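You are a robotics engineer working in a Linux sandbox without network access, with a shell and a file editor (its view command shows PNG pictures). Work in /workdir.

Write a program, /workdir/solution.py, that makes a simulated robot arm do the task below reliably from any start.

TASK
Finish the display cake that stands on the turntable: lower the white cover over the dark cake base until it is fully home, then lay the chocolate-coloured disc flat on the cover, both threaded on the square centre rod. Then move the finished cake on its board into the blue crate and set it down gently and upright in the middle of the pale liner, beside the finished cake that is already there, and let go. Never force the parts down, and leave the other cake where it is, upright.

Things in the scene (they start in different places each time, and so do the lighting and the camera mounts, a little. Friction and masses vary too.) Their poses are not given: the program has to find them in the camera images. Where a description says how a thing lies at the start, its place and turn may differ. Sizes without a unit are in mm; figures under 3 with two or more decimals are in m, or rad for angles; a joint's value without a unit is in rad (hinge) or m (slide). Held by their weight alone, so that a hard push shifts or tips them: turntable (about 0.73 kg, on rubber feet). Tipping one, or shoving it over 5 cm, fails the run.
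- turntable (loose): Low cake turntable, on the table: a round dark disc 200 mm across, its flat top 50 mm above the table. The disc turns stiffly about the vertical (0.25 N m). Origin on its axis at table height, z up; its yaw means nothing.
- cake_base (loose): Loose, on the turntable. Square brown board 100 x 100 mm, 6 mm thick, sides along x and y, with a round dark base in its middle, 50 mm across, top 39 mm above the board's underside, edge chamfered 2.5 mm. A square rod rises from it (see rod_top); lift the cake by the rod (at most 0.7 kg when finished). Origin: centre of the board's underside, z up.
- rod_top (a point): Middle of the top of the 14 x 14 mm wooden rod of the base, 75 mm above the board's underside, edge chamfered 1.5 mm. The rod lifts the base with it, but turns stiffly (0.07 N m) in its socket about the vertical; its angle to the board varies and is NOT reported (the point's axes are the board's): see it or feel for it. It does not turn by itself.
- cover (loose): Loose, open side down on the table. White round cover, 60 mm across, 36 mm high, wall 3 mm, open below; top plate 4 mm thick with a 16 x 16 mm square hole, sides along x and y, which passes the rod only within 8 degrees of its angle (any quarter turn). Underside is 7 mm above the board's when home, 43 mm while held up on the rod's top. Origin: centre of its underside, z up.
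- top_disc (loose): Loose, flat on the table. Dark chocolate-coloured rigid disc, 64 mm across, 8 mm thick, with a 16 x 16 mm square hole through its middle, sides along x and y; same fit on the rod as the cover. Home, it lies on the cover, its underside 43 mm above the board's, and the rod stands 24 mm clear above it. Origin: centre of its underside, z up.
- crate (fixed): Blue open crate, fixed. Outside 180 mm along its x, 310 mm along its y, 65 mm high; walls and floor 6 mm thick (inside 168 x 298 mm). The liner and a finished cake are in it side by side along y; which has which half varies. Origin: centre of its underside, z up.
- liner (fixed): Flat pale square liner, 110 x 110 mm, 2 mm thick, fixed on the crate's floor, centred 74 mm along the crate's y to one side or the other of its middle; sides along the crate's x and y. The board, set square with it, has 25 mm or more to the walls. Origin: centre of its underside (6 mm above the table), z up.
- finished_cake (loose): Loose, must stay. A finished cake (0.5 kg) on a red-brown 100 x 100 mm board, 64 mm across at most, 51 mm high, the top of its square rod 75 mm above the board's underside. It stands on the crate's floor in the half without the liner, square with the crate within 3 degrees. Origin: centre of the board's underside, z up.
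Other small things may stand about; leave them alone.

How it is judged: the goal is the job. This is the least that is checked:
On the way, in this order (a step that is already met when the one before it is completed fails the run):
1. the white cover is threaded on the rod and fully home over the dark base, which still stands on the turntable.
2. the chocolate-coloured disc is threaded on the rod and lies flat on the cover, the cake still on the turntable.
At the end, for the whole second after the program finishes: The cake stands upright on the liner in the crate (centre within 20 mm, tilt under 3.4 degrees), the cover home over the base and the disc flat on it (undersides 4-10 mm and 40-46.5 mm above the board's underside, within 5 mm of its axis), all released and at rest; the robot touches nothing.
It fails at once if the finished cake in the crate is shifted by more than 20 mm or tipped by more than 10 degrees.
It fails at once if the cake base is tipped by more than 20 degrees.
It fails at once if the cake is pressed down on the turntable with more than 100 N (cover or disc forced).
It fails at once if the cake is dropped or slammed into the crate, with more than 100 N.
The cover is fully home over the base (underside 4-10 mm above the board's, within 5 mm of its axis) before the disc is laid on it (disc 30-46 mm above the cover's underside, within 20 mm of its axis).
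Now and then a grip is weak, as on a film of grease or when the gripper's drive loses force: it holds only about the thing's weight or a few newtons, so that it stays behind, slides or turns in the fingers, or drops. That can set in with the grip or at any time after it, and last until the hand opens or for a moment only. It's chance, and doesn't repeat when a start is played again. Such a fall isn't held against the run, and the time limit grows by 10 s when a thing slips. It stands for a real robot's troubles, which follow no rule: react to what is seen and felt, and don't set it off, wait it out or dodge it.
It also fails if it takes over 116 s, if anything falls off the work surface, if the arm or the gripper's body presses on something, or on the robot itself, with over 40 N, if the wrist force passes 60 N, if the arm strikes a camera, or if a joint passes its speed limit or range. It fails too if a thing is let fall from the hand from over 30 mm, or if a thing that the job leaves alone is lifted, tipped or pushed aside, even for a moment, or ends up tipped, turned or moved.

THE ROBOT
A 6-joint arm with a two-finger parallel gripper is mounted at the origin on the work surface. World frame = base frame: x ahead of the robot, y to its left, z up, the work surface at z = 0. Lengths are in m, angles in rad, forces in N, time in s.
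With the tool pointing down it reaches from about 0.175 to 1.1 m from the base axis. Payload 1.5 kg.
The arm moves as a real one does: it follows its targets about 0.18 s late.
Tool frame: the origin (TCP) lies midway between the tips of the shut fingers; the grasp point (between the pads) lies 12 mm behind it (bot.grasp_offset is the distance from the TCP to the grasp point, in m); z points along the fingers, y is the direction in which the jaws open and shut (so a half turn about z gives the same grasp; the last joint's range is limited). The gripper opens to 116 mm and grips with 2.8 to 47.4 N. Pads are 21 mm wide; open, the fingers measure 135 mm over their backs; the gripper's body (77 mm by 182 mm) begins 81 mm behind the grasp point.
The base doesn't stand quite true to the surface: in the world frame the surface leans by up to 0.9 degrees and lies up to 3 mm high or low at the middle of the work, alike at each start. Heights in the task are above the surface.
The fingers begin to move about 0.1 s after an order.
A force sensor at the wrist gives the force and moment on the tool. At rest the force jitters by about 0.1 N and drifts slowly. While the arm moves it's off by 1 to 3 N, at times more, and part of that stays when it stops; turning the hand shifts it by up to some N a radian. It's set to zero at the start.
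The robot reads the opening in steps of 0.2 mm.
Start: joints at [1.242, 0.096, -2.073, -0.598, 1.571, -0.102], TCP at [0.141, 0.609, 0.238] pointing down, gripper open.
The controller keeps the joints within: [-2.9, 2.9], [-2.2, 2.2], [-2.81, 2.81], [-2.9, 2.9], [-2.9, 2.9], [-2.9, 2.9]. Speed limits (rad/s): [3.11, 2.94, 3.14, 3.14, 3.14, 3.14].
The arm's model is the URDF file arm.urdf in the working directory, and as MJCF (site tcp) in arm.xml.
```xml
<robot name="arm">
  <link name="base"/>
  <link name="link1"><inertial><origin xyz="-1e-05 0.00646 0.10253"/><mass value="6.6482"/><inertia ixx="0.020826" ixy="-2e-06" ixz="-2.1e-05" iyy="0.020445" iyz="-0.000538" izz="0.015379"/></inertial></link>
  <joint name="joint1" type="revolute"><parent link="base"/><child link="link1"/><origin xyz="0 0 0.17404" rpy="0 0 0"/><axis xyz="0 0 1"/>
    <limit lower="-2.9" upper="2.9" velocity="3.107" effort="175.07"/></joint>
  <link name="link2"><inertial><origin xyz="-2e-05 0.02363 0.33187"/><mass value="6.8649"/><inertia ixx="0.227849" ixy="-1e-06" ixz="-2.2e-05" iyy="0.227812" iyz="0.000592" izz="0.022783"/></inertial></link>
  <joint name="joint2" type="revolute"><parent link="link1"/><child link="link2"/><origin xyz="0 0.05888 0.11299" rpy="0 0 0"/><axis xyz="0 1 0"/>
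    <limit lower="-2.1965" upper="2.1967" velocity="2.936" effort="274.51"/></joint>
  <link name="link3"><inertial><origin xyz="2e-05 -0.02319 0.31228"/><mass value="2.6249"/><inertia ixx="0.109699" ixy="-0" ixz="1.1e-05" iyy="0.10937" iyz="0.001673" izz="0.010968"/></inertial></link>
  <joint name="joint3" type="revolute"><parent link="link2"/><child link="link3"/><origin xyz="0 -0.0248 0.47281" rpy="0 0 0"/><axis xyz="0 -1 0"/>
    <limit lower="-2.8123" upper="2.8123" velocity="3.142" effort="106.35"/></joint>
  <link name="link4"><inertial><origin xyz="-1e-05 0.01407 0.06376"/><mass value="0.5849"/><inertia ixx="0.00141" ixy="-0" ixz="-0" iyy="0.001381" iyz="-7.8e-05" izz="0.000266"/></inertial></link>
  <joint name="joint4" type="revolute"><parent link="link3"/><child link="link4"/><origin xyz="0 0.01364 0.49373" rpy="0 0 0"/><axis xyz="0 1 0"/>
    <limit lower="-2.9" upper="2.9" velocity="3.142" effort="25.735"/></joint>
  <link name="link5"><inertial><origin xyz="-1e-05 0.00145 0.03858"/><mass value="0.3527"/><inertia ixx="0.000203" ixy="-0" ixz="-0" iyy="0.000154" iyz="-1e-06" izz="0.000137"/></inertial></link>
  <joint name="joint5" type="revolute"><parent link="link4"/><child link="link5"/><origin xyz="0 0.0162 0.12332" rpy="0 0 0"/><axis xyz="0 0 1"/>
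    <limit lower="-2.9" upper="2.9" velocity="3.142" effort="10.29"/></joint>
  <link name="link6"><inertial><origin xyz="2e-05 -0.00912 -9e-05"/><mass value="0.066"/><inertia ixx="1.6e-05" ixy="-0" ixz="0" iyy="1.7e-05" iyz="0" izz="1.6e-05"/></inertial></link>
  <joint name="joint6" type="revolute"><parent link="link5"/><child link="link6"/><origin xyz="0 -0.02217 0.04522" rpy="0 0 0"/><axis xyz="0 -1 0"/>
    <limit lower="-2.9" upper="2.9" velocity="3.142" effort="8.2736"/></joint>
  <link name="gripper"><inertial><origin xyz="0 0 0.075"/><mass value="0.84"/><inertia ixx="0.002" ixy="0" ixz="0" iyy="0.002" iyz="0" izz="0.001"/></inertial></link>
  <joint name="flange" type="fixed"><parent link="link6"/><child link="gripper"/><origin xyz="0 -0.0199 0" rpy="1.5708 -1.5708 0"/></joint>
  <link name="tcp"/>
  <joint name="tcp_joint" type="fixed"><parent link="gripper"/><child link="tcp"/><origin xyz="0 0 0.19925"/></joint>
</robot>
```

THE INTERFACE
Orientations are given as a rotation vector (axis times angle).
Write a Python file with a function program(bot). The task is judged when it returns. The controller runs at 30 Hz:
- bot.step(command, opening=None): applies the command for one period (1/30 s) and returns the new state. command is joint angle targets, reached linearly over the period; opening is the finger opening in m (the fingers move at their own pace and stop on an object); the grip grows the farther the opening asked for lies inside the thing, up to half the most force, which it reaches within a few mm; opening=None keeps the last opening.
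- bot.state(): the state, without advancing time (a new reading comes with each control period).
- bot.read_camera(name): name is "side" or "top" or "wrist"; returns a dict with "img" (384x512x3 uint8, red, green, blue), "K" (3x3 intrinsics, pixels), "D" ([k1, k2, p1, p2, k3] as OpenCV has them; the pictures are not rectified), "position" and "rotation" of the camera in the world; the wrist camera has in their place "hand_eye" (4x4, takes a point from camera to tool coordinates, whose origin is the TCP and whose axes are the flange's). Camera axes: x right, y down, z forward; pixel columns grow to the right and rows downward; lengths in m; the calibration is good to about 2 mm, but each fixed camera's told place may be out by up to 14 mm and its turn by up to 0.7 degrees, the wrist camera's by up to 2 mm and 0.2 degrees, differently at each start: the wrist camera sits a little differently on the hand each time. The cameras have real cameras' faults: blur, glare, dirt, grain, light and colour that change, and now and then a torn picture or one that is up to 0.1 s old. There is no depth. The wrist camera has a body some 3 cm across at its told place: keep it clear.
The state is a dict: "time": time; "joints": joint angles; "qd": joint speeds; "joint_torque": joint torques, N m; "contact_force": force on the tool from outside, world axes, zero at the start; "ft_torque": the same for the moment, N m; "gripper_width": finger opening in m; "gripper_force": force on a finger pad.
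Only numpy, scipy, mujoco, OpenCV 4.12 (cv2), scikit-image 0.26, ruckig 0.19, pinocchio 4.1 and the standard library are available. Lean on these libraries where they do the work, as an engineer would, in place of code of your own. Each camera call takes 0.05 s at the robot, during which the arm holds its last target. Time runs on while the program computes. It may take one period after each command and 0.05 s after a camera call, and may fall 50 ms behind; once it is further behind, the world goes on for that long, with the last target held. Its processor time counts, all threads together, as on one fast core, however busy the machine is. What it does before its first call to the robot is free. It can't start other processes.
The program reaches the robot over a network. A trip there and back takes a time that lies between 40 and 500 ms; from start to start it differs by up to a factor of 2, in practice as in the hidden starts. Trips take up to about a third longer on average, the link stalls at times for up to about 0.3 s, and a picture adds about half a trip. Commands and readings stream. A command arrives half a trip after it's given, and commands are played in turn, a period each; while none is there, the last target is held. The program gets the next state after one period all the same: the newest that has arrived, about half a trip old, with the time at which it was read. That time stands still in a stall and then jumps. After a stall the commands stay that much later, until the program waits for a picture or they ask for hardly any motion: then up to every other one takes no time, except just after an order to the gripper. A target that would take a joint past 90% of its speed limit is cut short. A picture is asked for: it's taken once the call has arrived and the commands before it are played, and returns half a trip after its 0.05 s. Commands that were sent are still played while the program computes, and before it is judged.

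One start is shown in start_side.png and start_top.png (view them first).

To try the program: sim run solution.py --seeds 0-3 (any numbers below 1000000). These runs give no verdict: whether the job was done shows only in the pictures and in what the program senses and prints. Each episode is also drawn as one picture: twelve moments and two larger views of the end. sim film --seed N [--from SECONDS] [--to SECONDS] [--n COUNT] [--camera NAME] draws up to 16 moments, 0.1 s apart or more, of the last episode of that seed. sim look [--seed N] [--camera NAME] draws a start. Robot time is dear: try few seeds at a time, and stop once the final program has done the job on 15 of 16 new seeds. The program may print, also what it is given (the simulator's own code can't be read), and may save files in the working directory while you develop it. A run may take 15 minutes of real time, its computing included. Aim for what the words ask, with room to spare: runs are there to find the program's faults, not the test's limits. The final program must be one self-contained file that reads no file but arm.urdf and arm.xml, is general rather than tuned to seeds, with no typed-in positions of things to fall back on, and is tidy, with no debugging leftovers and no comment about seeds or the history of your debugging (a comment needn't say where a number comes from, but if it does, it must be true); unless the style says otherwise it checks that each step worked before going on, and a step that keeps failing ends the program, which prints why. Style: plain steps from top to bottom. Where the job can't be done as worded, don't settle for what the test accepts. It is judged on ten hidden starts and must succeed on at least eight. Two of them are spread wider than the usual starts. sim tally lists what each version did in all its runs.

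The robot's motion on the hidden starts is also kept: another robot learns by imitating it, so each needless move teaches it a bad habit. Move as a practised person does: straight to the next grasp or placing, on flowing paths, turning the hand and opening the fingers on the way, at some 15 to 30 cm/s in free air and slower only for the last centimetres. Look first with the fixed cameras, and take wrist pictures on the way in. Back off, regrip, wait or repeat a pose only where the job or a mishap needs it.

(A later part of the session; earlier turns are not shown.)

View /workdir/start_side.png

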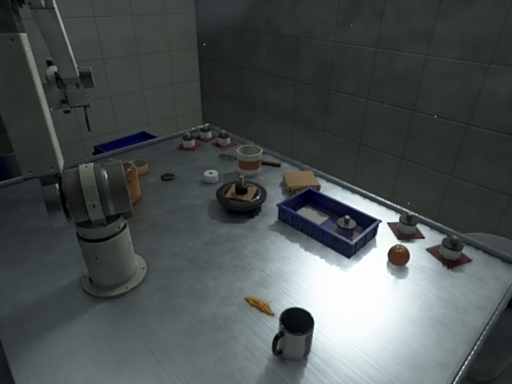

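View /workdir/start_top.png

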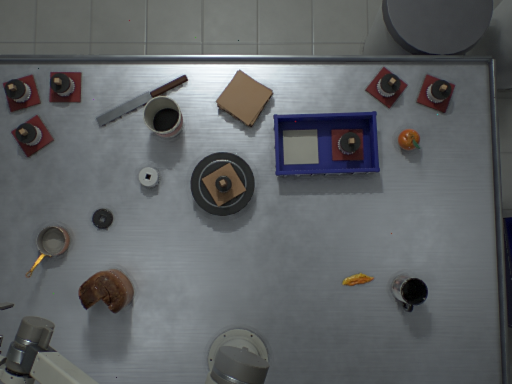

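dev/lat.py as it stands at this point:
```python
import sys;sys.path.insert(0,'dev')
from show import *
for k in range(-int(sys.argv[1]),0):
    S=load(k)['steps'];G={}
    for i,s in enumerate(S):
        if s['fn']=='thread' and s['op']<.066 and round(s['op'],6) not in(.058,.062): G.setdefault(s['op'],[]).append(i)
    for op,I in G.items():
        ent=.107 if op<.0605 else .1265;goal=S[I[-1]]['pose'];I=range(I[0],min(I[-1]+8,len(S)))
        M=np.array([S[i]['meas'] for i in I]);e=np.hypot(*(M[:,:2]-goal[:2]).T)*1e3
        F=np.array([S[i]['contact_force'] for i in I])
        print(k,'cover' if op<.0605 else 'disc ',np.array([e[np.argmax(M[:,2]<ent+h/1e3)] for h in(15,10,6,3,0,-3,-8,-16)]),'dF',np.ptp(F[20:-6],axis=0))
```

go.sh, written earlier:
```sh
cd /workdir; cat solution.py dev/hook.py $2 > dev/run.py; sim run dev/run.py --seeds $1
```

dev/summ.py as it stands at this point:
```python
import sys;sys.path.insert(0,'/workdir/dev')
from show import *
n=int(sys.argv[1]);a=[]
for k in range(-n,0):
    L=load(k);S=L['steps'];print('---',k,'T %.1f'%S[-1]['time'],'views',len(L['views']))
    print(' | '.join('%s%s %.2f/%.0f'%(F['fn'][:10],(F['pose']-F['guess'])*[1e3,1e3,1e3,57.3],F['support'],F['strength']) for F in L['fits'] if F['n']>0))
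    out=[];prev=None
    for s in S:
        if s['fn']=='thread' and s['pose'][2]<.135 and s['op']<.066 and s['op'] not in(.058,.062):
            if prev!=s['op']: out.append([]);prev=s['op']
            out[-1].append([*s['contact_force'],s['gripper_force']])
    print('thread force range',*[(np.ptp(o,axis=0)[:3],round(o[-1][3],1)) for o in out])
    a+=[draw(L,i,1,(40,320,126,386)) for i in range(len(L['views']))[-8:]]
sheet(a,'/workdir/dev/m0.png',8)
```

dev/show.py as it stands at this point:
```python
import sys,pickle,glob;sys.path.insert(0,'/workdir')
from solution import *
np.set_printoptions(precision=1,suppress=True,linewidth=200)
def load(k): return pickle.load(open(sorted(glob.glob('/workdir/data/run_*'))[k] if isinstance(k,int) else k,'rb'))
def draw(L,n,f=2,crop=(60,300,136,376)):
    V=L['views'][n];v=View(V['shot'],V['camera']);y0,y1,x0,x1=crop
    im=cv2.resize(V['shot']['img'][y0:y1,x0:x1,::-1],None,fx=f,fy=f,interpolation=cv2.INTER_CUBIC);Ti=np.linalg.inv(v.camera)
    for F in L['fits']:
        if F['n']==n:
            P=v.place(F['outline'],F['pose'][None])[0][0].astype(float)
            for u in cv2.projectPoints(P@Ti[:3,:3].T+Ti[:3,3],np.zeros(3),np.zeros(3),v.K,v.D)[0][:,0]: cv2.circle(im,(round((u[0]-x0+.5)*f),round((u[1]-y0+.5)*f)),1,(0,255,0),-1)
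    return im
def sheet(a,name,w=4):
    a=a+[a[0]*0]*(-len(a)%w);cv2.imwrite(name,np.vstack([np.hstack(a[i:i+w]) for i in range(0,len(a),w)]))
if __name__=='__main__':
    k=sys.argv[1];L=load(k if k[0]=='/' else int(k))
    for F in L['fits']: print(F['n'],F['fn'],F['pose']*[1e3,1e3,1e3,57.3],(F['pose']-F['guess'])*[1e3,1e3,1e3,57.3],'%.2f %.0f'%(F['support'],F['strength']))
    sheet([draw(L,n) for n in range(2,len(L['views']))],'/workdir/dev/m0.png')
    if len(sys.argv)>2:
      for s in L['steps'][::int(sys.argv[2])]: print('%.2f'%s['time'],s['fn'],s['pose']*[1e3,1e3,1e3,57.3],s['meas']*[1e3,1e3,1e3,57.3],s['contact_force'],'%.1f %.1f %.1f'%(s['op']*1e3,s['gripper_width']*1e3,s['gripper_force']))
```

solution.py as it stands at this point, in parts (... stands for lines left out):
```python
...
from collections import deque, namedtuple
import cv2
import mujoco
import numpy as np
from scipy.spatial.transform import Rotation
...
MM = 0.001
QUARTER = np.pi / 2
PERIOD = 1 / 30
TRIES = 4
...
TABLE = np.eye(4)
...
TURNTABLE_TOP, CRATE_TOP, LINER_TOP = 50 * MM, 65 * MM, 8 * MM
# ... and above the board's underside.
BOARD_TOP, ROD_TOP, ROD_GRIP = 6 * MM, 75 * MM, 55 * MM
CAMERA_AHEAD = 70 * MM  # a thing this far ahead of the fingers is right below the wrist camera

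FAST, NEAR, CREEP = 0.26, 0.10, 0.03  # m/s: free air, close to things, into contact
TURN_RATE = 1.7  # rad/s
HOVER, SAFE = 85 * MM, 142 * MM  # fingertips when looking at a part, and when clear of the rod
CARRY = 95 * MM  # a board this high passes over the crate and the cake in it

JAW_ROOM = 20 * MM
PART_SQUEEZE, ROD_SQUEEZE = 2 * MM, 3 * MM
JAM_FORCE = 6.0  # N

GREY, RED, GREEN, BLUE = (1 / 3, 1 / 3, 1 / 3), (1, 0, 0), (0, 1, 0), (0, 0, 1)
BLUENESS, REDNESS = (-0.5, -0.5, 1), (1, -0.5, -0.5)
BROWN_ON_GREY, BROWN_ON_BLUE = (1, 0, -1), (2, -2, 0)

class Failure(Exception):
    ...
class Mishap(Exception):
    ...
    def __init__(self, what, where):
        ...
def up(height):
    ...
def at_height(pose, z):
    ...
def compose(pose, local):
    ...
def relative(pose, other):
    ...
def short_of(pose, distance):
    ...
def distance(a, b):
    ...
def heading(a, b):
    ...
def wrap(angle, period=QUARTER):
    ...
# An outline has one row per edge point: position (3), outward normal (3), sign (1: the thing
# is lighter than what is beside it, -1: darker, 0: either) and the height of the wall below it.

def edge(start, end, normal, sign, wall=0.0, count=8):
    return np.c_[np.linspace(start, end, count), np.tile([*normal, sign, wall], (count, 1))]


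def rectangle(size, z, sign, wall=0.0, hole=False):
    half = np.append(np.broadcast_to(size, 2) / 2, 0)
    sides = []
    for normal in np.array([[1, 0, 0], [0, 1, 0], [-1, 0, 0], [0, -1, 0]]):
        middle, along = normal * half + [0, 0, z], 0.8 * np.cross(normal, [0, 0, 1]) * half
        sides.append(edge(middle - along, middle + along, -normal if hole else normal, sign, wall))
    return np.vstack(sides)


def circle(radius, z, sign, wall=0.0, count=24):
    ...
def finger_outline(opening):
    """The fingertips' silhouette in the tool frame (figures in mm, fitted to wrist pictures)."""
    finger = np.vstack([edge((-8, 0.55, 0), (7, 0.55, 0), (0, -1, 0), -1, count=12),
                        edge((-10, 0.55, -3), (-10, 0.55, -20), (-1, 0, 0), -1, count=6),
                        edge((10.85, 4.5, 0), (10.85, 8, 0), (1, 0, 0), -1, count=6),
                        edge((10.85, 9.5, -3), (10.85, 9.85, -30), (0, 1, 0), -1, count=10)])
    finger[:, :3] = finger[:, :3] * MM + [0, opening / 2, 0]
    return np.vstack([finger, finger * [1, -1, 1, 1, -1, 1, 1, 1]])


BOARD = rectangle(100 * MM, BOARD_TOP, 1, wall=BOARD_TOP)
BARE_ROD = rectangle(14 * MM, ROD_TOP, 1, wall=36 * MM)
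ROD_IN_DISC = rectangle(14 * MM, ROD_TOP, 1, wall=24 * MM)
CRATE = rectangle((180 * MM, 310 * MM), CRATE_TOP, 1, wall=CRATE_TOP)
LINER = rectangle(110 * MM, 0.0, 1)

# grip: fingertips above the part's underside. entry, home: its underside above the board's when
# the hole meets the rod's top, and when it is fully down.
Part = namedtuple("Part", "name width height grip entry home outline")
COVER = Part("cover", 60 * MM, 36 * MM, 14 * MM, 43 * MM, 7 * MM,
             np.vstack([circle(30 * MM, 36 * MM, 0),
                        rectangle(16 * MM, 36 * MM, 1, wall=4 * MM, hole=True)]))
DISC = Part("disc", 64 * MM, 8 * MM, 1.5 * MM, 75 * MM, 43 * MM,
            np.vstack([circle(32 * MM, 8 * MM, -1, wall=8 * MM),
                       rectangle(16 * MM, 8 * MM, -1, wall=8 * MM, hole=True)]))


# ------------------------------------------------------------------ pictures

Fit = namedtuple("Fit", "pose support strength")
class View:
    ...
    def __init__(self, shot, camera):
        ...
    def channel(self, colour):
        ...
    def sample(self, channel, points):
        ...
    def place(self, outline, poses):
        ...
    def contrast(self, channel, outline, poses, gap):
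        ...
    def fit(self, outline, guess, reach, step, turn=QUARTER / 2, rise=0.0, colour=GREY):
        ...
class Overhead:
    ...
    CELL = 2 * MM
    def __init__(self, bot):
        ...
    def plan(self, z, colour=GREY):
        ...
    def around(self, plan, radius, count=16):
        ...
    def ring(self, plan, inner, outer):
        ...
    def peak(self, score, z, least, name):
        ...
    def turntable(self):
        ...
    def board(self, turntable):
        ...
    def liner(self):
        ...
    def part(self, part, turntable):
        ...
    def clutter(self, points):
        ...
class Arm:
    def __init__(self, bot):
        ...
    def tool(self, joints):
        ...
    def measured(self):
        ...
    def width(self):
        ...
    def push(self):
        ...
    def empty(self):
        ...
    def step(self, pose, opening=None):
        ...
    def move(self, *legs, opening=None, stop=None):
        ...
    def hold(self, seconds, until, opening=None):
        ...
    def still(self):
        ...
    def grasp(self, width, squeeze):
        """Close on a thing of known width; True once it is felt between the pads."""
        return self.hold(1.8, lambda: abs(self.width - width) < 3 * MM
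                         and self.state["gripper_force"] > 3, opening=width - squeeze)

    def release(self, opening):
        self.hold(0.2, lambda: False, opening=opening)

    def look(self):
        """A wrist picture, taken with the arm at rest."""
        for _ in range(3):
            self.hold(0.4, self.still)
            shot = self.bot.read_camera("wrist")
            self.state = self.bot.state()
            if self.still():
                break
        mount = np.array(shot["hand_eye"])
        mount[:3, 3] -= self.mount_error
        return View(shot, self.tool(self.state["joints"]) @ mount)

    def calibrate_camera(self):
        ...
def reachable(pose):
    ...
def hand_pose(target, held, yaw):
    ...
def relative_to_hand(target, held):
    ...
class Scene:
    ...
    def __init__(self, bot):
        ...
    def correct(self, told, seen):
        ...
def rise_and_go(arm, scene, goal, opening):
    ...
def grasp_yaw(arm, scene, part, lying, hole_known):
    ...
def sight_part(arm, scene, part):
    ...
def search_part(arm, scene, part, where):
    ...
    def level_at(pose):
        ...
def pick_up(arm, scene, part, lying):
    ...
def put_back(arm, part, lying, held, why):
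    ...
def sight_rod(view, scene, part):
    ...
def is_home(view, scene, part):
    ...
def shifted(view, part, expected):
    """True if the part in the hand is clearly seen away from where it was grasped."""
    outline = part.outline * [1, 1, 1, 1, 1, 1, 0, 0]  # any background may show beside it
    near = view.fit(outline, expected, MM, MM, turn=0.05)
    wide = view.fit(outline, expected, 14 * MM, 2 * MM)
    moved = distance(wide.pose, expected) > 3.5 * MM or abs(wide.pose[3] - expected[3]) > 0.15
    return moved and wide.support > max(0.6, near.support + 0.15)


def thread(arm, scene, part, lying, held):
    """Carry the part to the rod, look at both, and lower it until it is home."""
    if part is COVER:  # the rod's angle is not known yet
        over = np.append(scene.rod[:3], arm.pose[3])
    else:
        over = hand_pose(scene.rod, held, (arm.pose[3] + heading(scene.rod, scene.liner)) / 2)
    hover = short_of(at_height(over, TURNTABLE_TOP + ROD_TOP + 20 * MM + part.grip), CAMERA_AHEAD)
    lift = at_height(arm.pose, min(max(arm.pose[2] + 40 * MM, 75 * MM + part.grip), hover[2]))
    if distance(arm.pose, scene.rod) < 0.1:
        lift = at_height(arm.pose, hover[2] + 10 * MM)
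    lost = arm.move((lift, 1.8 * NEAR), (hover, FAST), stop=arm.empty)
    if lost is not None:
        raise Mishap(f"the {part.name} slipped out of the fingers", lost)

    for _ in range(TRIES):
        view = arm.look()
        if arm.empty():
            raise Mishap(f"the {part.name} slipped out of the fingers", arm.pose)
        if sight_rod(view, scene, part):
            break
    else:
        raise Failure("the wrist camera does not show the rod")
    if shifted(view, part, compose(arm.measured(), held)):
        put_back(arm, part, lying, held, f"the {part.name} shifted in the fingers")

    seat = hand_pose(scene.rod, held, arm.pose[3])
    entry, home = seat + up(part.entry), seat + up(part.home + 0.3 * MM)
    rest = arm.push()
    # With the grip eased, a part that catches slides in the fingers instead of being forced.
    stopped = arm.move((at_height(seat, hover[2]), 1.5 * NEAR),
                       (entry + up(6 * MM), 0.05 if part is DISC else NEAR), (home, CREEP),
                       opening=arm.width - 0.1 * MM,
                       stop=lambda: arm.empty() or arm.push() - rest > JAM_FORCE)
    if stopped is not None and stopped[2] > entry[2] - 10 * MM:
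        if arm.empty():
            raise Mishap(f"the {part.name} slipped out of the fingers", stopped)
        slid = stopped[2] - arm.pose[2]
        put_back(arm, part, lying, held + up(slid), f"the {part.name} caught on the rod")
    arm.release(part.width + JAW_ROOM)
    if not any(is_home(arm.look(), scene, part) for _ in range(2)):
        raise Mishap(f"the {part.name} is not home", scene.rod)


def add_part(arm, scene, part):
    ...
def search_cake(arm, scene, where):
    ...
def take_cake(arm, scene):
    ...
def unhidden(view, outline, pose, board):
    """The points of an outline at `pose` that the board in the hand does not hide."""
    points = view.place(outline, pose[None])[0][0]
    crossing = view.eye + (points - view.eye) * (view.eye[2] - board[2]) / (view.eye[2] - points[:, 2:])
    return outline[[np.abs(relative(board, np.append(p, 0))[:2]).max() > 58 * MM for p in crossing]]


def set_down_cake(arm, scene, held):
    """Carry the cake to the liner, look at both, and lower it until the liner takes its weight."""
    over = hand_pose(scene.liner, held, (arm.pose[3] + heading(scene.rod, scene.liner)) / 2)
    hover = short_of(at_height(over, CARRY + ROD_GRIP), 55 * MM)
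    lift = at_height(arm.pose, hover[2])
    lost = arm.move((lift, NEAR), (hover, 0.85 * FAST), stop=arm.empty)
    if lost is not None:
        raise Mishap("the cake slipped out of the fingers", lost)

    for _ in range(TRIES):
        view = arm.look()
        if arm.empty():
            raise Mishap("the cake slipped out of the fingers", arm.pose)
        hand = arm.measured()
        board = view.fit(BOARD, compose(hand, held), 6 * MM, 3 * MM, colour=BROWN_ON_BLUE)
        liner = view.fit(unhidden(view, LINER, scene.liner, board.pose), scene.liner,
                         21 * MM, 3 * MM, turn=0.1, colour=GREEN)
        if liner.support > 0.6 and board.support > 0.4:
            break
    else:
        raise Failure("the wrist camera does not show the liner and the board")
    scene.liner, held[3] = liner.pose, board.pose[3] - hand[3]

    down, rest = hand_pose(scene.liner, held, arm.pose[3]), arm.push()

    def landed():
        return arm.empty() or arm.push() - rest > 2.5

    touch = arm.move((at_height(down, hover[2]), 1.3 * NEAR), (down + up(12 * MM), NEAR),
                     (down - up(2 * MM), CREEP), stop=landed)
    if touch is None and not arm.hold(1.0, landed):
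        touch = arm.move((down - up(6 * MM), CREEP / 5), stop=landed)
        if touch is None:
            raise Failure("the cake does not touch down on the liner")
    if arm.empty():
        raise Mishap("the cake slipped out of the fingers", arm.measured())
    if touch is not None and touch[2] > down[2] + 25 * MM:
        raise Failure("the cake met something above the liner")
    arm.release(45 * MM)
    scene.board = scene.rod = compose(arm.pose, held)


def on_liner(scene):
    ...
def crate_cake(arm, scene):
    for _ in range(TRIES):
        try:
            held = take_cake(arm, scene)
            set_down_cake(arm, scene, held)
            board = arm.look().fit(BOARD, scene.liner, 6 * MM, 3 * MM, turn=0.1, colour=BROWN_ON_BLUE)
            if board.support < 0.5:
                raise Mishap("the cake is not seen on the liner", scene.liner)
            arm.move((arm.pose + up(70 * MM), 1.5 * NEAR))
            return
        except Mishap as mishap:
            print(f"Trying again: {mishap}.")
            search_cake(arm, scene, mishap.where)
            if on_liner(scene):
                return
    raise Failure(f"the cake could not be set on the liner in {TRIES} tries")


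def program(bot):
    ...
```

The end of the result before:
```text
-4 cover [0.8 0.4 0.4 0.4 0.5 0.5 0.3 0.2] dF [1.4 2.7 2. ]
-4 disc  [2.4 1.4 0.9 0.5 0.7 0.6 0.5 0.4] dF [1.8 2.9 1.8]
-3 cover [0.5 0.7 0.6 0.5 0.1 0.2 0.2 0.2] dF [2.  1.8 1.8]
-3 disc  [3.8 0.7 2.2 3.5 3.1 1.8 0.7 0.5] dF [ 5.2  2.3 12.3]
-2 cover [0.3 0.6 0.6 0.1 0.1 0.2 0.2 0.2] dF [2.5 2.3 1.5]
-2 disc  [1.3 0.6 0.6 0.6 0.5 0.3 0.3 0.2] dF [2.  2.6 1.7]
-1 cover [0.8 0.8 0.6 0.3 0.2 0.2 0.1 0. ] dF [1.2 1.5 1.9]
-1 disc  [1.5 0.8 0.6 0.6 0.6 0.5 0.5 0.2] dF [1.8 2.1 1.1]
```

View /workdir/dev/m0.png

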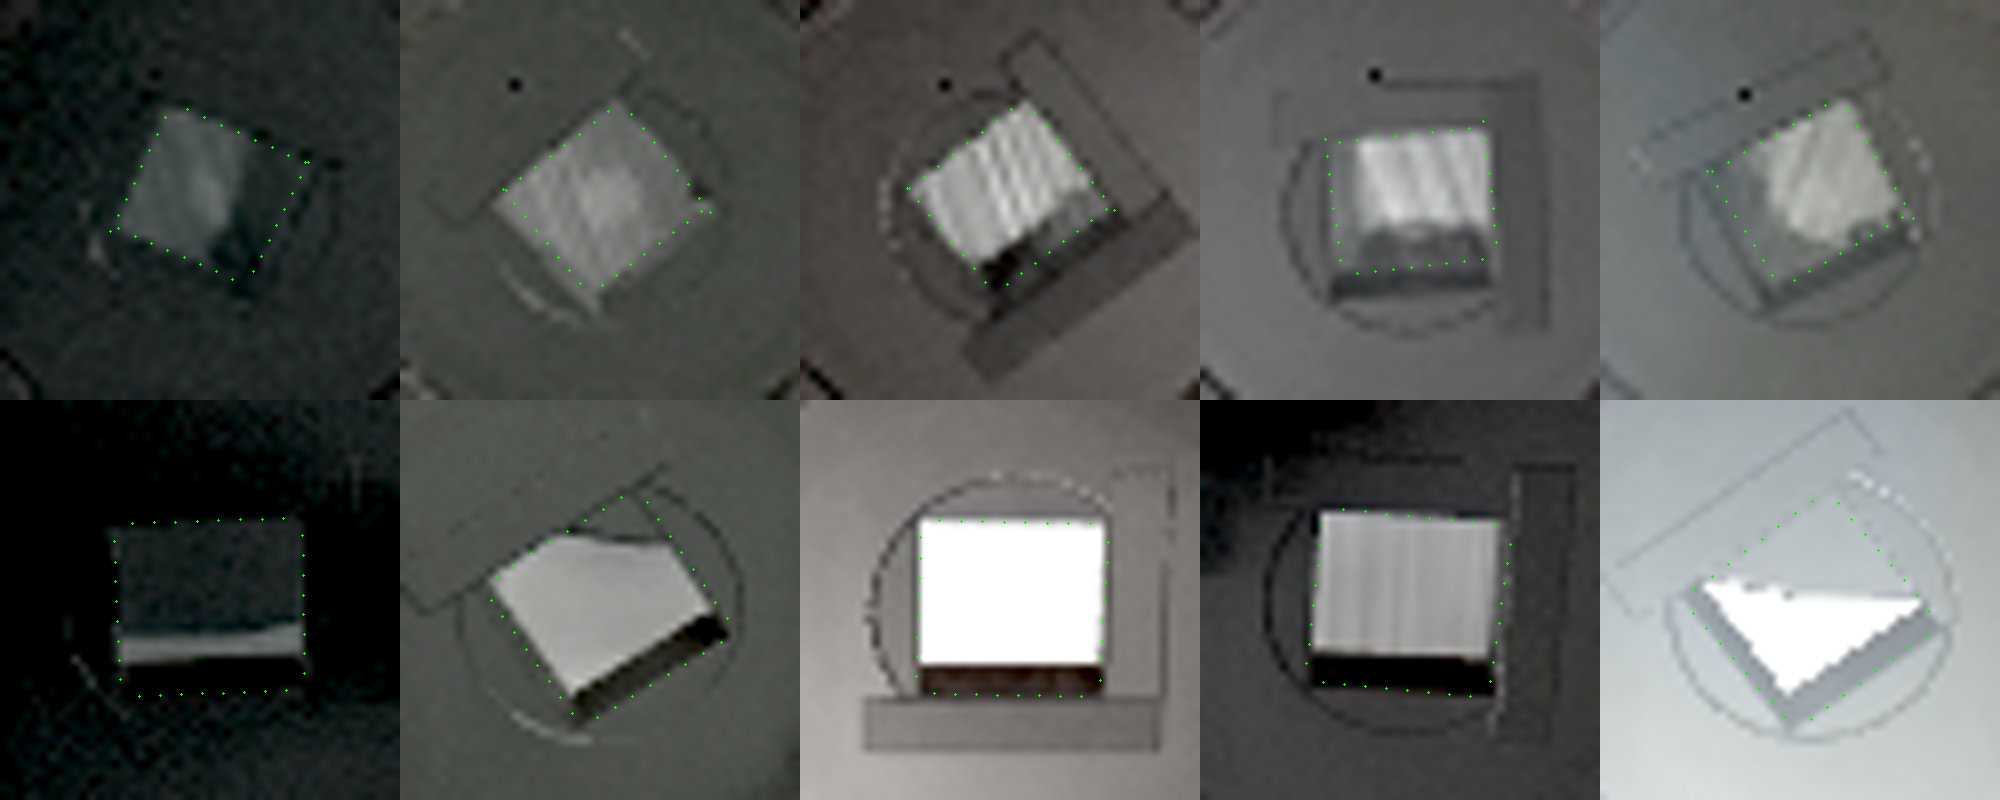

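```bash
cd /workdir; cat > dev/ed.py <<'E'
s=open('/workdir/solution.py').read()
def rep(a,b):
    global s
    assert s.count(a)>=1,a
    s=s.replace(a,b)
def between(a,b,new):
    global s
    i=s.index(a);j=s.index(b,i);s=s[:i]+new+s[j:]
def save(): open('/workdir/solution.py','w').write(s)
E
python - <<'E'
exec(open('dev/ed.py').read())
rep("def rectangle(size, z, sign, wall=0.0, hole=False):","def rectangle(size, z, sign, wall=0.0, hole=False, count=8):")
between("        middle, along = normal * half","    return np.vstack(sides)",'''        middle = normal * half + [0, 0, z]
        along = (1 - 1.5 / count) * np.cross(normal, [0, 0, 1]) * half
        sides.append(edge(middle - along, middle + along, -normal if hole else normal, sign, wall, count))
''')
rep("LINER = rectangle(110 * MM, 0.0, 1)","LINER = rectangle(110 * MM, 0.0, 1, count=24)\nDISC_HOLE = rectangle(16 * MM, 8 * MM, -1, wall=8 * MM, hole=True)")
rep('''np.vstack([circle(32 * MM, 8 * MM, -1, wall=8 * MM),
                       rectangle(16 * MM, 8 * MM, -1, wall=8 * MM, hole=True)]))''','np.vstack([circle(32 * MM, 8 * MM, -1, wall=8 * MM), DISC_HOLE]))')
rep("abs(wide.pose[3] - expected[3]) > 0.15","abs(wrap(wide.pose[3] - expected[3])) > 0.2")
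rep('''shifted in the fingers")

''','''shifted in the fingers")
    if part is DISC:  # on the table its hole lies in shadow; in the air it shows clearly
        hole = view.fit(DISC_HOLE, compose(arm.measured(), held), MM, MM, turn=0.1)
        if hole.support > 0.75:
            held[3] = hole.pose[3] - arm.measured()[3]

''')
rep("hover = short_of(at_height(over, TURNTABLE_TOP + ROD_TOP + 20 * MM + part.grip), CAMERA_AHEAD)","hover = short_of(at_height(over, TURNTABLE_TOP + part.entry + RUN_IN + part.grip), CAMERA_AHEAD)")
rep("(entry + up(6 * MM), 0.05 if part is DISC else NEAR)","(entry + up(8 * MM), NEAR)")
rep("JAW_ROOM = 20 * MM\n","RUN_IN = 50 * MM  # straight descent to the rod's top, in which the joints' friction settles\n\nJAW_ROOM = 20 * MM\n")
rep("the cake in it\n\n","the cake in it\n")
rep("CARRY + ROD_GRIP), 55 * MM)","CARRY + ROD_GRIP), 20 * MM)")
rep("> 58 * MM for p","> 55 * MM for p")
rep("21 * MM, 3 * MM, turn=0.1, colour=GREEN","15 * MM, 3 * MM, turn=0.05, colour=GREEN")
rep('''    def look(self):
        """A wrist picture, taken with the arm at rest."""
        for _ in range(3):
            self.hold(0.4, self.still)
''','''    def look(self, exact=True):
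        """A wrist picture; an exact one is taken with the arm quite at rest."""
        for _ in range(3):
            if exact:
                self.hold(0.4, self.still)
''')
rep("            if self.still():\n","            if self.still() or not exact:\n")
rep("any(is_home(arm.look(), scene, part) for _ in range(2))","any(is_home(arm.look(exact), scene, part) for exact in (False, True))")
rep("arm.look().fit(BOARD, scene.liner","arm.look(exact=False).fit(BOARD, scene.liner")
save()
E
cat > dev/summ.py <<'E'
import sys;sys.path.insert(0,'/workdir/dev')
from show import *
n=int(sys.argv[1]);a=[]
for k in range(-n,0):
    L=load(k);S=L['steps'];print('---',k,sorted(glob.glob('/workdir/data/run_*'))[k][-10:],'T %.1f'%S[-1]['time'],'views',len(L['views']))
    print(' '.join('%s%s%.2f/%.0f'%(F['fn'][:7],str((F['pose']-F['guess'])[[0,1,3]]*[1e3,1e3,57.3]).replace('  ',' ').replace('  ',' '),F['support'],F['strength']) for F in L['fits'] if F['n']>1 and F['fn']!='shifted'))
    a+=[draw(L,i,1,(70,310,136,376)) for i in range(len(L['views']))[-8:]]
sheet(a,'/workdir/dev/m0.png',8)
E
bash dev/go.sh 6-11 | grep -v -e drawn -e peaksx -e printed; python dev/summ.py 6; python dev/lat.py 6
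```

View /workdir/dev/m0.png

```text
seed 6: ran (33.56 s, 0.44 s of it while the program computed)
  peaks (forces smoothed over 0.04 s; joint_speed as a share of its limit): {'wrist_N': 7.09, 'joint_speed': 0.52}
    The finished cake stands on the liner.
    /workdir/data/run_1799222147473.pkl
seed 7: ran (32.43 s, 0.3 s of it while the program computed)
  peaks (forces smoothed over 0.04 s; joint_speed as a share of its limit): {'wrist_N': 6.64, 'joint_speed': 0.65}
    The finished cake stands on the liner.
    /workdir/data/run_1799222145991.pkl
seed 8: ran (33.01 s, 0.25 s of it while the program computed)
  peaks (forces smoothed over 0.04 s; joint_speed as a share of its limit): {'wrist_N': 8.37, 'joint_speed': 0.41}
    The finished cake stands on the liner.
    /workdir/data/run_1799222144143.pkl
seed 9: ran (33.88 s, 0.41 s of it while the program computed)
  peaks (forces smoothed over 0.04 s; joint_speed as a share of its limit): {'wrist_N': 7.18, 'joint_speed': 0.33}
    The finished cake stands on the liner.
    /workdir/data/run_1799222144996.pkl
seed 10: ran (33.08 s, 0.31 s of it while the program computed)
  peaks (forces smoothed over 0.04 s; joint_speed as a share of its limit): {'wrist_N': 6.35, 'joint_speed': 0.32}
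    The finished cake stands on the liner.
    /workdir/data/run_1799222194289.pkl
seed 11: ran (32.76 s, 0.31 s of it while the program computed)
  peaks (forces smoothed over 0.04 s; joint_speed as a share of its limit): {'wrist_N': 25.04, 'joint_speed': 0.66}
    The finished cake stands on the liner.
    /workdir/data/run_1799222197299.pkl
6 run
--- -6 144143.pkl T 31.5 views 10
sight_p[-0.1 8.4 3. ]0.90/93 sight_r[-0.3 0.1 -0.1]1.00/41 sight_r[ 0.1 -0.2 54.5]1.00/136 is_home[ 0.3 -0.7 0. ]0.82/56 sight_p[-1.6 1. 40.8]1.00/46 sight_r[-0.9 0.4 0. ]1.00/42 thread[0.7 0.5 1.5]0.96/57 is_home[-0.4 -0.3 0. ]0.77/49 set_dow[ 0.1 0.2 -0.1]0.84/35 set_dow[-0.6 1.1 0.3]1.00/129 crate_c[ 0.7 -0.7 0.5]0.88/33
--- -5 144996.pkl T 32.3 views 10
sight_p[-12.9 -7.5 6.2]0.98/58 sight_r[ 0.2 -1. 0.4]1.00/37 sight_r[ 0. 0.3 -43.3]1.00/69 is_home[-0.1 0.1 0. ]0.96/42 sight_p[-1.3 4.5 15.2]0.93/53 sight_r[-0.2 -0.5 -0.1]1.00/29 thread[ 0. -1.1 2.2]0.96/115 is_home[-0.2 -0.6 0. ]0.70/38 set_dow[-0.2 0. -0.4]0.78/15 set_dow[0.6 1.1 0.1]1.00/47 crate_c[ 0.3 -1. -0.4]0.78/14
--- -4 145991.pkl T 30.9 views 10
sight_p[ -0.5 4.2 -61.7]0.93/88 sight_r[-1.5 -2.1 -0.9]0.94/30 sight_r[ 0.2 0.1 27.5]1.00/112 is_home[ 0.1 -0.3 0. ]0.96/112 sight_p[ 3.7 0.3 48.8]0.84/36 sight_r[-1.1 -0.6 0.1]1.00/32 thread[-0. -0.2 0. ]0.96/124 is_home[ 0.1 -0.3 0. ]0.84/62 set_dow[-0. 1.6 0.4]0.78/15 set_dow[-2.1 0.5 -0.2]1.00/48 crate_c[ 0.2 0.2 -0.2]0.78/11
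--- -3 147473.pkl T 32.0 views 10
sight_p[ 3.4 6.5 -27.7]0.94/64 sight_r[-0.5 -1.8 -0.1]0.94/27 sight_r[-0.2 0.2 15.5]1.00/73 is_home[ 0.4 -0.8 0. ]0.98/34 sight_p[ 0.4 1.1 -30.3]0.75/21 sight_r[-0.8 -0.8 -0.1]1.00/23 thread[ 0.5 -0.3 1.3]0.92/98 is_home[ 0.3 -0.5 0. ]1.00/40 set_dow[ 0.2 0.1 -0.1]0.78/15 set_dow[-3.6 -0.1 -0.1]1.00/52 crate_c[ 0.2 -0.4 0.2]0.75/11
--- -2 194289.pkl T 31.6 views 10
sight_p[ 4. -8.6 -58.5]0.98/96 sight_r[ 2.4 1.6 -0.2]0.94/38 sight_r[-0.3 0. -7. ]1.00/101 is_home[ 0. -0.2 0. ]0.99/68 sight_p[ -2.6 -1.2 -13.6]0.90/81 sight_r[-0.6 -1.2 0.1]1.00/26 thread[ 0.1 -0.2 -1.2]0.92/56 is_home[-0.2 0.2 0. ]0.90/34 set_dow[-0.1 1.4 0.1]0.81/22 set_dow[ 1.2 -2.1 0.8]1.00/64 crate_c[-0.2 0.9 0.2]0.78/24
--- -1 197299.pkl T 31.3 views 10
sight_p[17.5 -0.6 -3.3]0.89/67 sight_r[-0.8 -0.6 -0.3]1.00/28 sight_r[ 0. 0.2 -50.3]1.00/70 is_home[ 1.7 -0.4 0. ]0.88/39 sight_p[1.2 0.7 8.9]0.79/23 sight_r[ 0. -1.8 0.2]1.00/23 thread[ 0.3 -0.3 2.8]0.92/53 is_home[ 0.3 -0.3 0. ]0.67/21 set_dow[-0.2 -0.6 -0.5]0.78/18 set_dow[-0.1 -0.7 0.2]1.00/56 crate_c[ 0.5 -1.5 0.1]0.81/21
-6 cover [0.8 0.3 0.3 0.3 0.4 0.4 0.1 0.4] dF [2.5 2.  2.2]
-6 disc  [0.3 0.4 0.4 0.1 0.2 0.5 0.5 0.2] dF [2.4 1.8 1.4]
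-5 cover [2.2 1.3 0.6 0.5 0.6 0.5 0.3 0.2] dF [1.9 1.8 1.6]
-5 disc  [0.7 0.7 0.5 0.2 0.3 0.4 0.3 0.2] dF [1.4 3.6 4.5]
-4 cover [3.4 1.7 1.3 0.6 0.6 0.5 0.5 0.5] dF [2.8 1.5 1.5]
-4 disc  [0.6 0.6 0.5 0.4 0.4 0.4 0.3 0.2] dF [1.9 2.6 2. ]
-3 cover [3.3 0.8 0.8 0.7 0.5 0.3 0.3 0.2] dF [2.2 2.1 2.3]
-3 disc  [2.4 1.3 0.5 0.5 0.5 0.5 0.3 0.1] dF [1.7 1.9 1.6]
-2 cover [3.3 2.2 1.1 0.7 0.6 0.4 0.2 0.1] dF [2.  2.6 3.1]
-2 disc  [0.7 0.7 0.5 0.4 0.4 0.5 0.5 0.4] dF [1.9 2.4 2.1]
-1 cover [1.1 0.8 1.9 2.9 2.1 1.1 0.5 0.5] dF [2.6 2.4 4. ]
-1 disc  [2.3 1.  0.5 0.5 0.6 0.5 0.2 0.1] dF [2.  1.3 1.5]
```

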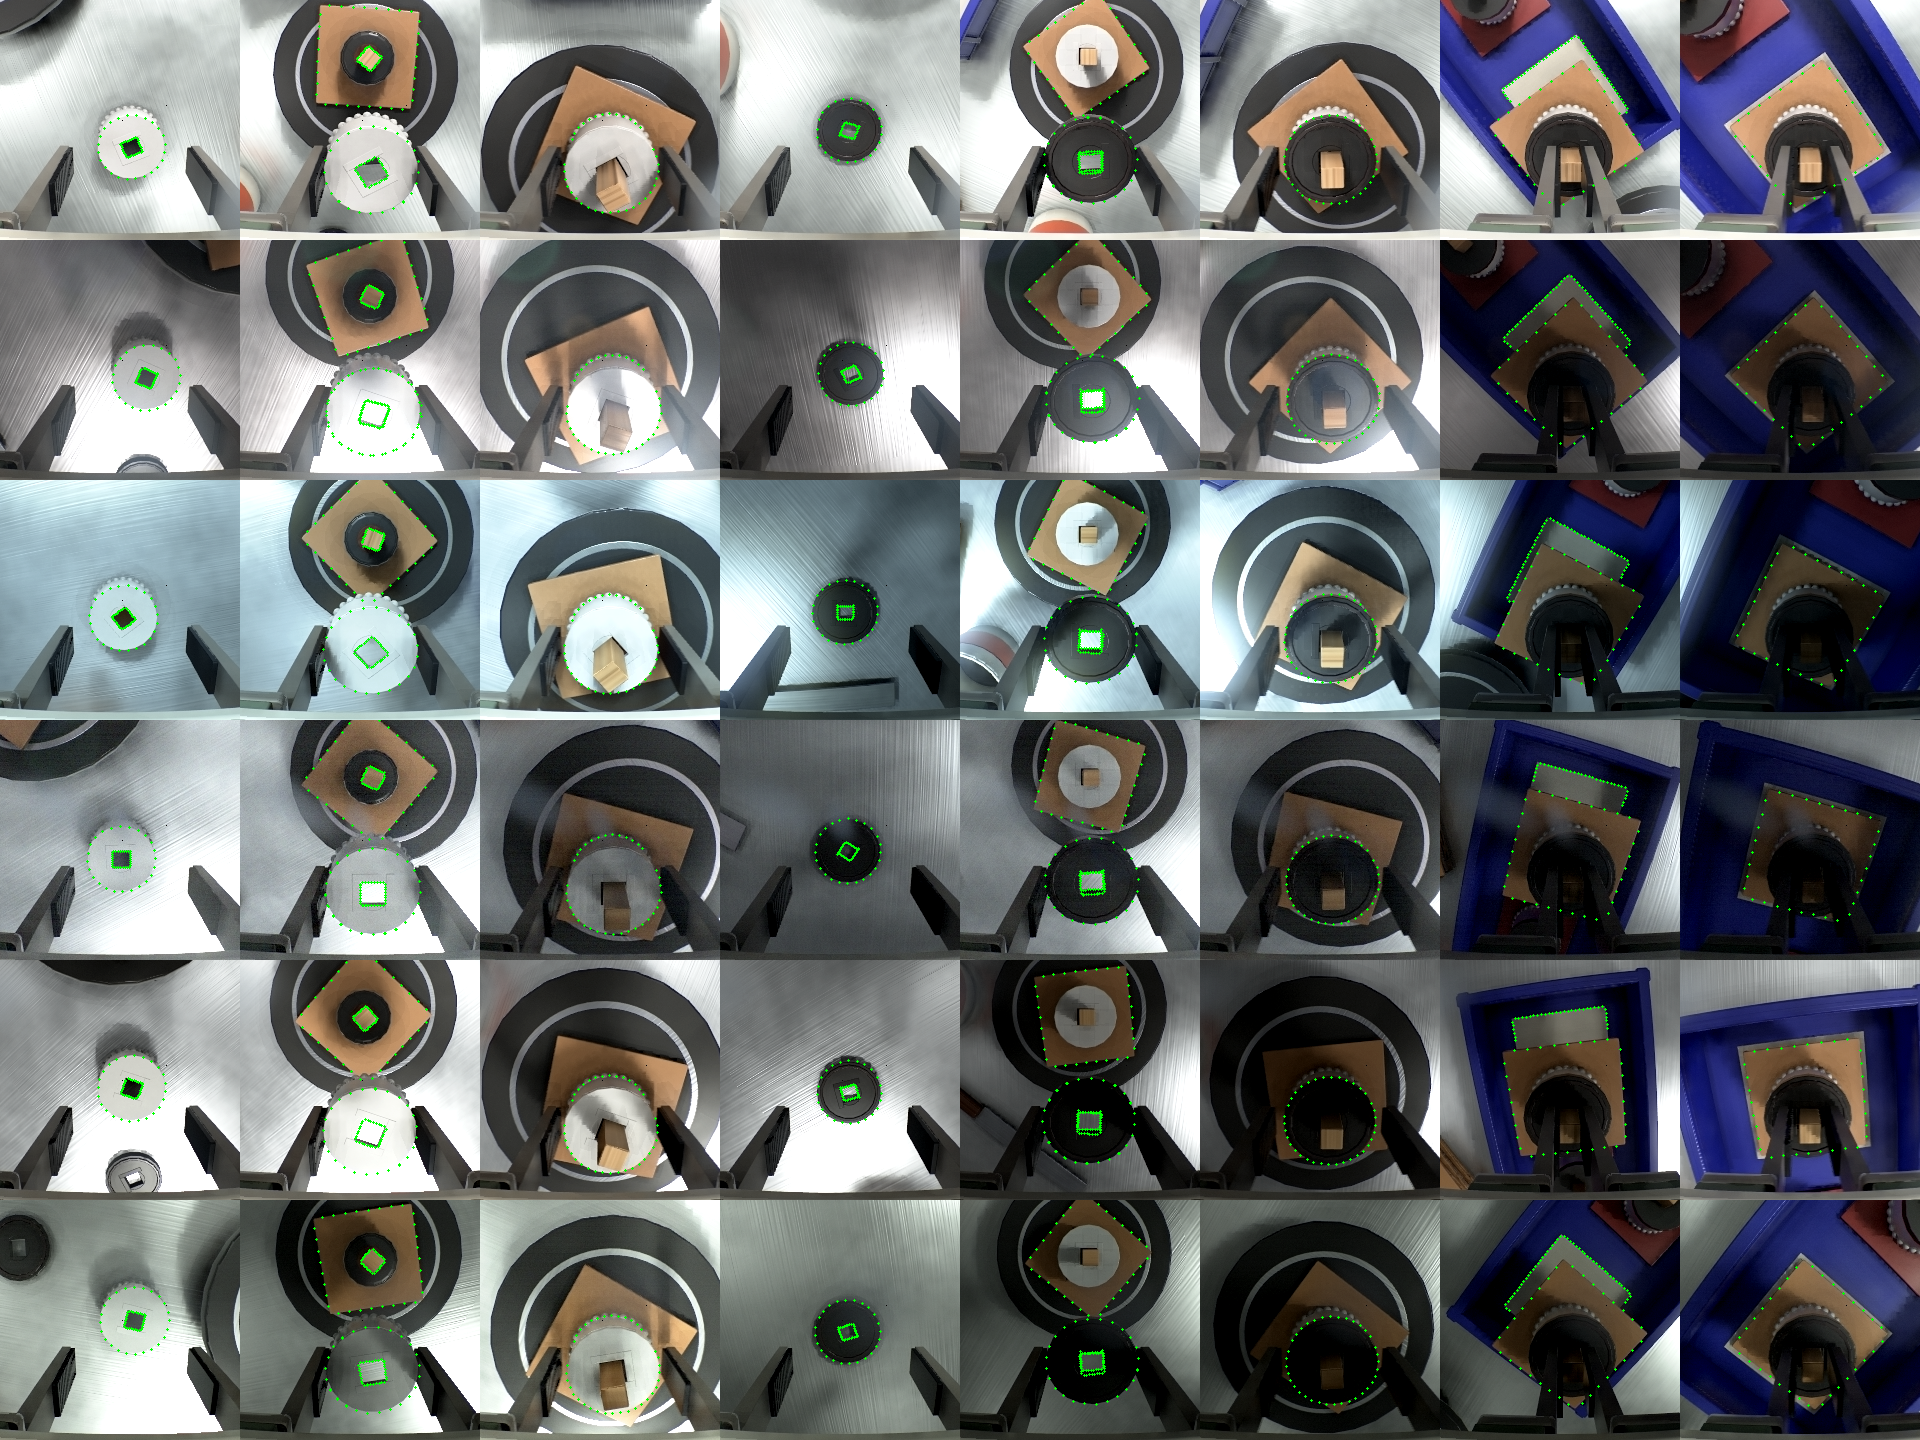

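```bash
cd /workdir; python - <<'E'
import sys;sys.path.insert(0,'dev')
from show import *
S=load(-1)['steps']
F=np.array([s['contact_force'] for s in S]);i=np.linalg.norm(F,axis=1).argmax()
def p(s): print('%.2f'%s['time'],s['fn'],s['pose']*[1e3,1e3,1e3,57.3],s['meas']*[1e3,1e3,1e3,57.3],s['contact_force'],'%.1f %.1f %.1f'%(s['op']*1e3,s['gripper_width']*1e3,s['gripper_force']),s['qd'][:4]*1e3)
for s in S[i-16:i+12:2]:p(s)
print()
for s in [s for s in S if s['fn']=='thread' and .0585<s['op']<.0605][20:70:2]:p(s)
E
```

```text
10.85 thread [523.1  -4.9  74.5  25.3] [523.3  -5.3  85.4  25.2] [-0.2  0.5 -0.9] 59.4 59.7 13.3 [  1.   80.6  -9.1 -87.1]
10.89 thread [523.1  -4.9  73.2  25.3] [523.3  -5.3  84.1  25.2] [-0.4  0.6 -0.9] 59.4 59.7 13.3 [  0.2  80.   -8.7 -88. ]
10.99 thread [523.1  -4.9  72.4  25.3] [523.2  -5.4  81.   25.2] [ 0.4  0.9 -0.7] 59.4 59.7 13.3 [ -0.1  80.6  -6.3 -86.3]
11.05 thread [523.1  -4.9  72.1  25.3] [523.2  -5.4  79.3  25.2] [-0.1  0.4 -0.3] 59.4 59.7 13.3 [  0.2  78.3  -5.8 -84.2]
11.11 thread [523.1  -4.9  72.   25.3] [523.1  -5.4  77.6  25.2] [-0.3  0.9 -1.1] 59.4 59.7 13.3 [ -0.5  75.4  -6.6 -79. ]
11.17 thread [523.1  -4.9  72.   25.3] [523.1  -5.4  76.   25.2] [-0.3  1.2 -0.8] 59.4 59.7 13.3 [ -0.8  68.4  -4.5 -70.1]
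11.22 release [523.1  -4.9  72.   25.3] [523.5  -5.5  75.2  25.2] [-3.9  0.8 12.7] 80.0 59.7 13.3 [   0.4   48.7    4.8 -125.6]
11.32 release [523.1  -4.9  72.   25.3] [525.   -5.7  75.1  25.2] [-5.6  0.7 20.8] 80.0 59.7 13.4 [  0.   19.7   0.  -57.7]
11.39 release [523.1  -4.9  72.   25.3] [525.5  -5.8  75.   25.2] [-7.2  1.4 23.4] 80.0 59.7 13.4 [ -0.1   9.7   0.1 -24.2]
11.76 rise_and_go [523.1  -4.9  72.   25.3] [524.1  -5.7  72.6  25.2] [-0.2  0.3  0.5] 84.0 79.8 0.0 [-0.7  0.1  0.1 16.1]
11.83 rise_and_go [523.1  -4.9  72.5  25.3] [523.7  -5.6  72.3  25.2] [-0.3  0.3  0.5] 84.0 79.9 0.0 [ 0.9  0.  -0.4 14.9]
11.90 rise_and_go [523.1  -4.9  74.6  25.3] [523.5  -5.6  72.1  25.2] [-0.5  0.3  0.3] 84.0 79.9 0.0 [0.2 0.1 0.3 7.6]
11.97 rise_and_go [523.1  -4.9  79.1  25.3] [523.3  -5.6  72.1  25.2] [-0.6  0.4  0.5] 84.0 79.9 0.0 [-0.7 -1.1 -0.   8. ]
12.04 rise_and_go [523.1  -4.9  86.6  25.3] [523.2  -5.6  71.9  25.2] [-0.5  0.5  0.4] 84.0 82.9 0.0 [-0.6  0.6  0.1 14.5]

9.01 thread [514.8  -2.9 154.5  20.5] [461.3   9.5 154.4  -5.7] [-1.5  0.3 -1.1] 59.4 59.7 13.3 [-22.8 219.3 192.1  -1.2]
9.08 thread [519.6  -4.  151.1  23.3] [469.1   7.6 154.3  -1.1] [-1.7  1.  -0.8] 59.4 59.7 13.3 [-27.3 277.1 256.2   1.5]
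9.15 thread [522.1  -4.6 146.1  24.7] [477.3   5.6 154.3   3.5] [-0.8 -0.2 -0.9] 59.4 59.7 13.3 [-29.5 303.3 281.1   1.4]
9.22 thread [523.   -4.8 140.1  25.2] [487.3   3.2 154.1   9. ] [-0.7 -0.2 -0. ] 59.4 59.7 13.3 [-29.1 308.7 280.1 -43.3]
9.29 thread [523.1  -4.9 133.5  25.3] [496.2   1.1 153.7  13.6] [-0.5  0.7 -1. ] 59.4 59.7 13.3 [-25.4 299.7 248.3 -62.3]
9.36 thread [523.1  -4.9 127.2  25.3] [503.8  -0.7 152.3  17.5] [-0.7  0.6 -1.4] 59.4 59.7 13.3 [ -20.4  282.6  190.7 -104.5]
9.42 thread [523.1  -4.9 121.6  25.3] [509.   -2.  150.2  20.2] [-0.1  0.3 -0.7] 59.4 59.7 13.3 [ -13.7  268.   128.5 -147.1]
9.48 thread [523.1  -4.9 117.1  25.3] [513.1  -3.  146.3  22.3] [-0.3  0.4 -1.3] 59.4 59.7 13.3 [  -6.9  253.1   55.6 -195.2]
9.56 thread [523.1  -4.9 113.7  25.3] [515.5  -3.6 140.5  23.7] [-0.6 -0.1 -1.2] 59.4 59.7 13.3 [  -1.2  242.3   -3.9 -244.2]
9.62 thread [523.1  -4.9 111.2  25.3] [517.2  -3.9 135.8  24.4] [-1.2  0.3 -0.8] 59.4 59.7 13.3 [  -0.7  248.1    0.6 -292.3]
9.68 thread [523.1  -4.9 109.   25.3] [519.   -4.2 131.2  24.8] [-0.2  0.8 -0.9] 59.4 59.7 13.3 [  -0.3  244.5    0.3 -276.6]
9.76 thread [523.1  -4.9 107.   25.3] [521.1  -4.5 124.7  25. ] [-0.8  0.8 -1. ] 59.4 59.7 13.3 [  -0.8  216.    -0.2 -231.5]
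9.81 thread [523.1  -4.9 105.   25.3] [522.1  -4.7 121.3  25.1] [-0.6 -0.1 -1. ] 59.4 59.7 13.3 [  -0.   187.7    0.7 -206.5]
9.87 thread [523.1  -4.9 103.   25.3] [523.1  -4.9 118.   25.2] [-1.   0.4 -0.5] 59.4 59.7 13.3 [  -1.   153.1   -0.  -172.8]
9.93 thread [523.1  -4.9 101.   25.3] [523.9  -5.  115.4  25.2] [-1.2 -0.1 -0.7] 59.4 59.7 13.3 [  -0.1  120.     0.3 -144.7]
10.01 thread [523.1  -4.9  99.   25.3] [525.   -5.3 112.7  25.2] [-0.9  0.7 -0.9] 59.4 59.7 13.3 [  -0.1   91.4    1.7 -116. ]
10.08 thread [523.1  -4.9  97.   25.3] [525.8  -5.4 110.7  25.2] [-1.5  1.8  2.1] 59.4 59.7 13.2 [   3.2   79.7  -10.4 -113.2]
10.16 thread [523.1  -4.9  95.   25.3] [525.7  -5.4 108.3  25.2] [-0.5  0.6 -0.1] 59.4 59.7 13.3 [  1.4  76.7 -25.7 -81.5]
10.22 thread [523.1  -4.9  93.   25.3] [524.7  -5.3 105.4  25.2] [-0.4  0.2 -0.9] 59.4 59.7 13.3 [ -0.3  82.  -33.4 -88.4]
10.28 thread [523.1  -4.9  91.   25.3] [524.1  -5.3 103.4  25.2] [-0.2  0.1 -0.6] 59.4 59.7 13.3 [  1.   81.6 -26.3 -89.8]
10.35 thread [523.1  -4.9  89.   25.3] [523.6  -5.2 100.7  25.2] [-0.5  0.5 -1.2] 59.4 59.7 13.3 [ -0.   80.7 -17.8 -91.7]
10.43 thread [523.1  -4.9  87.   25.3] [523.4  -5.2  98.3  25.2] [-0.4  0.8 -1.2] 59.4 59.7 13.3 [  0.7  79.  -11.3 -90.7]
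10.48 thread [523.1  -4.9  85.   25.3] [523.5  -5.3  96.5  25.2] [-0.3  0.8 -0.9] 59.4 59.7 13.3 [ -0.3  79.1 -10.2 -90.8]
10.53 thread [523.1  -4.9  83.   25.3] [523.4  -5.3  95.2  25.2] [ 0.1  0.9 -0.9] 59.4 59.7 13.3 [  0.1  78.9  -9.6 -90.9]
10.62 thread [523.1  -4.9  81.   25.3] [523.4  -5.3  92.2  25.2] [-0.3  0.4 -0.7] 59.4 59.7 13.3 [  0.7  79.8 -10.3 -87. ]
```

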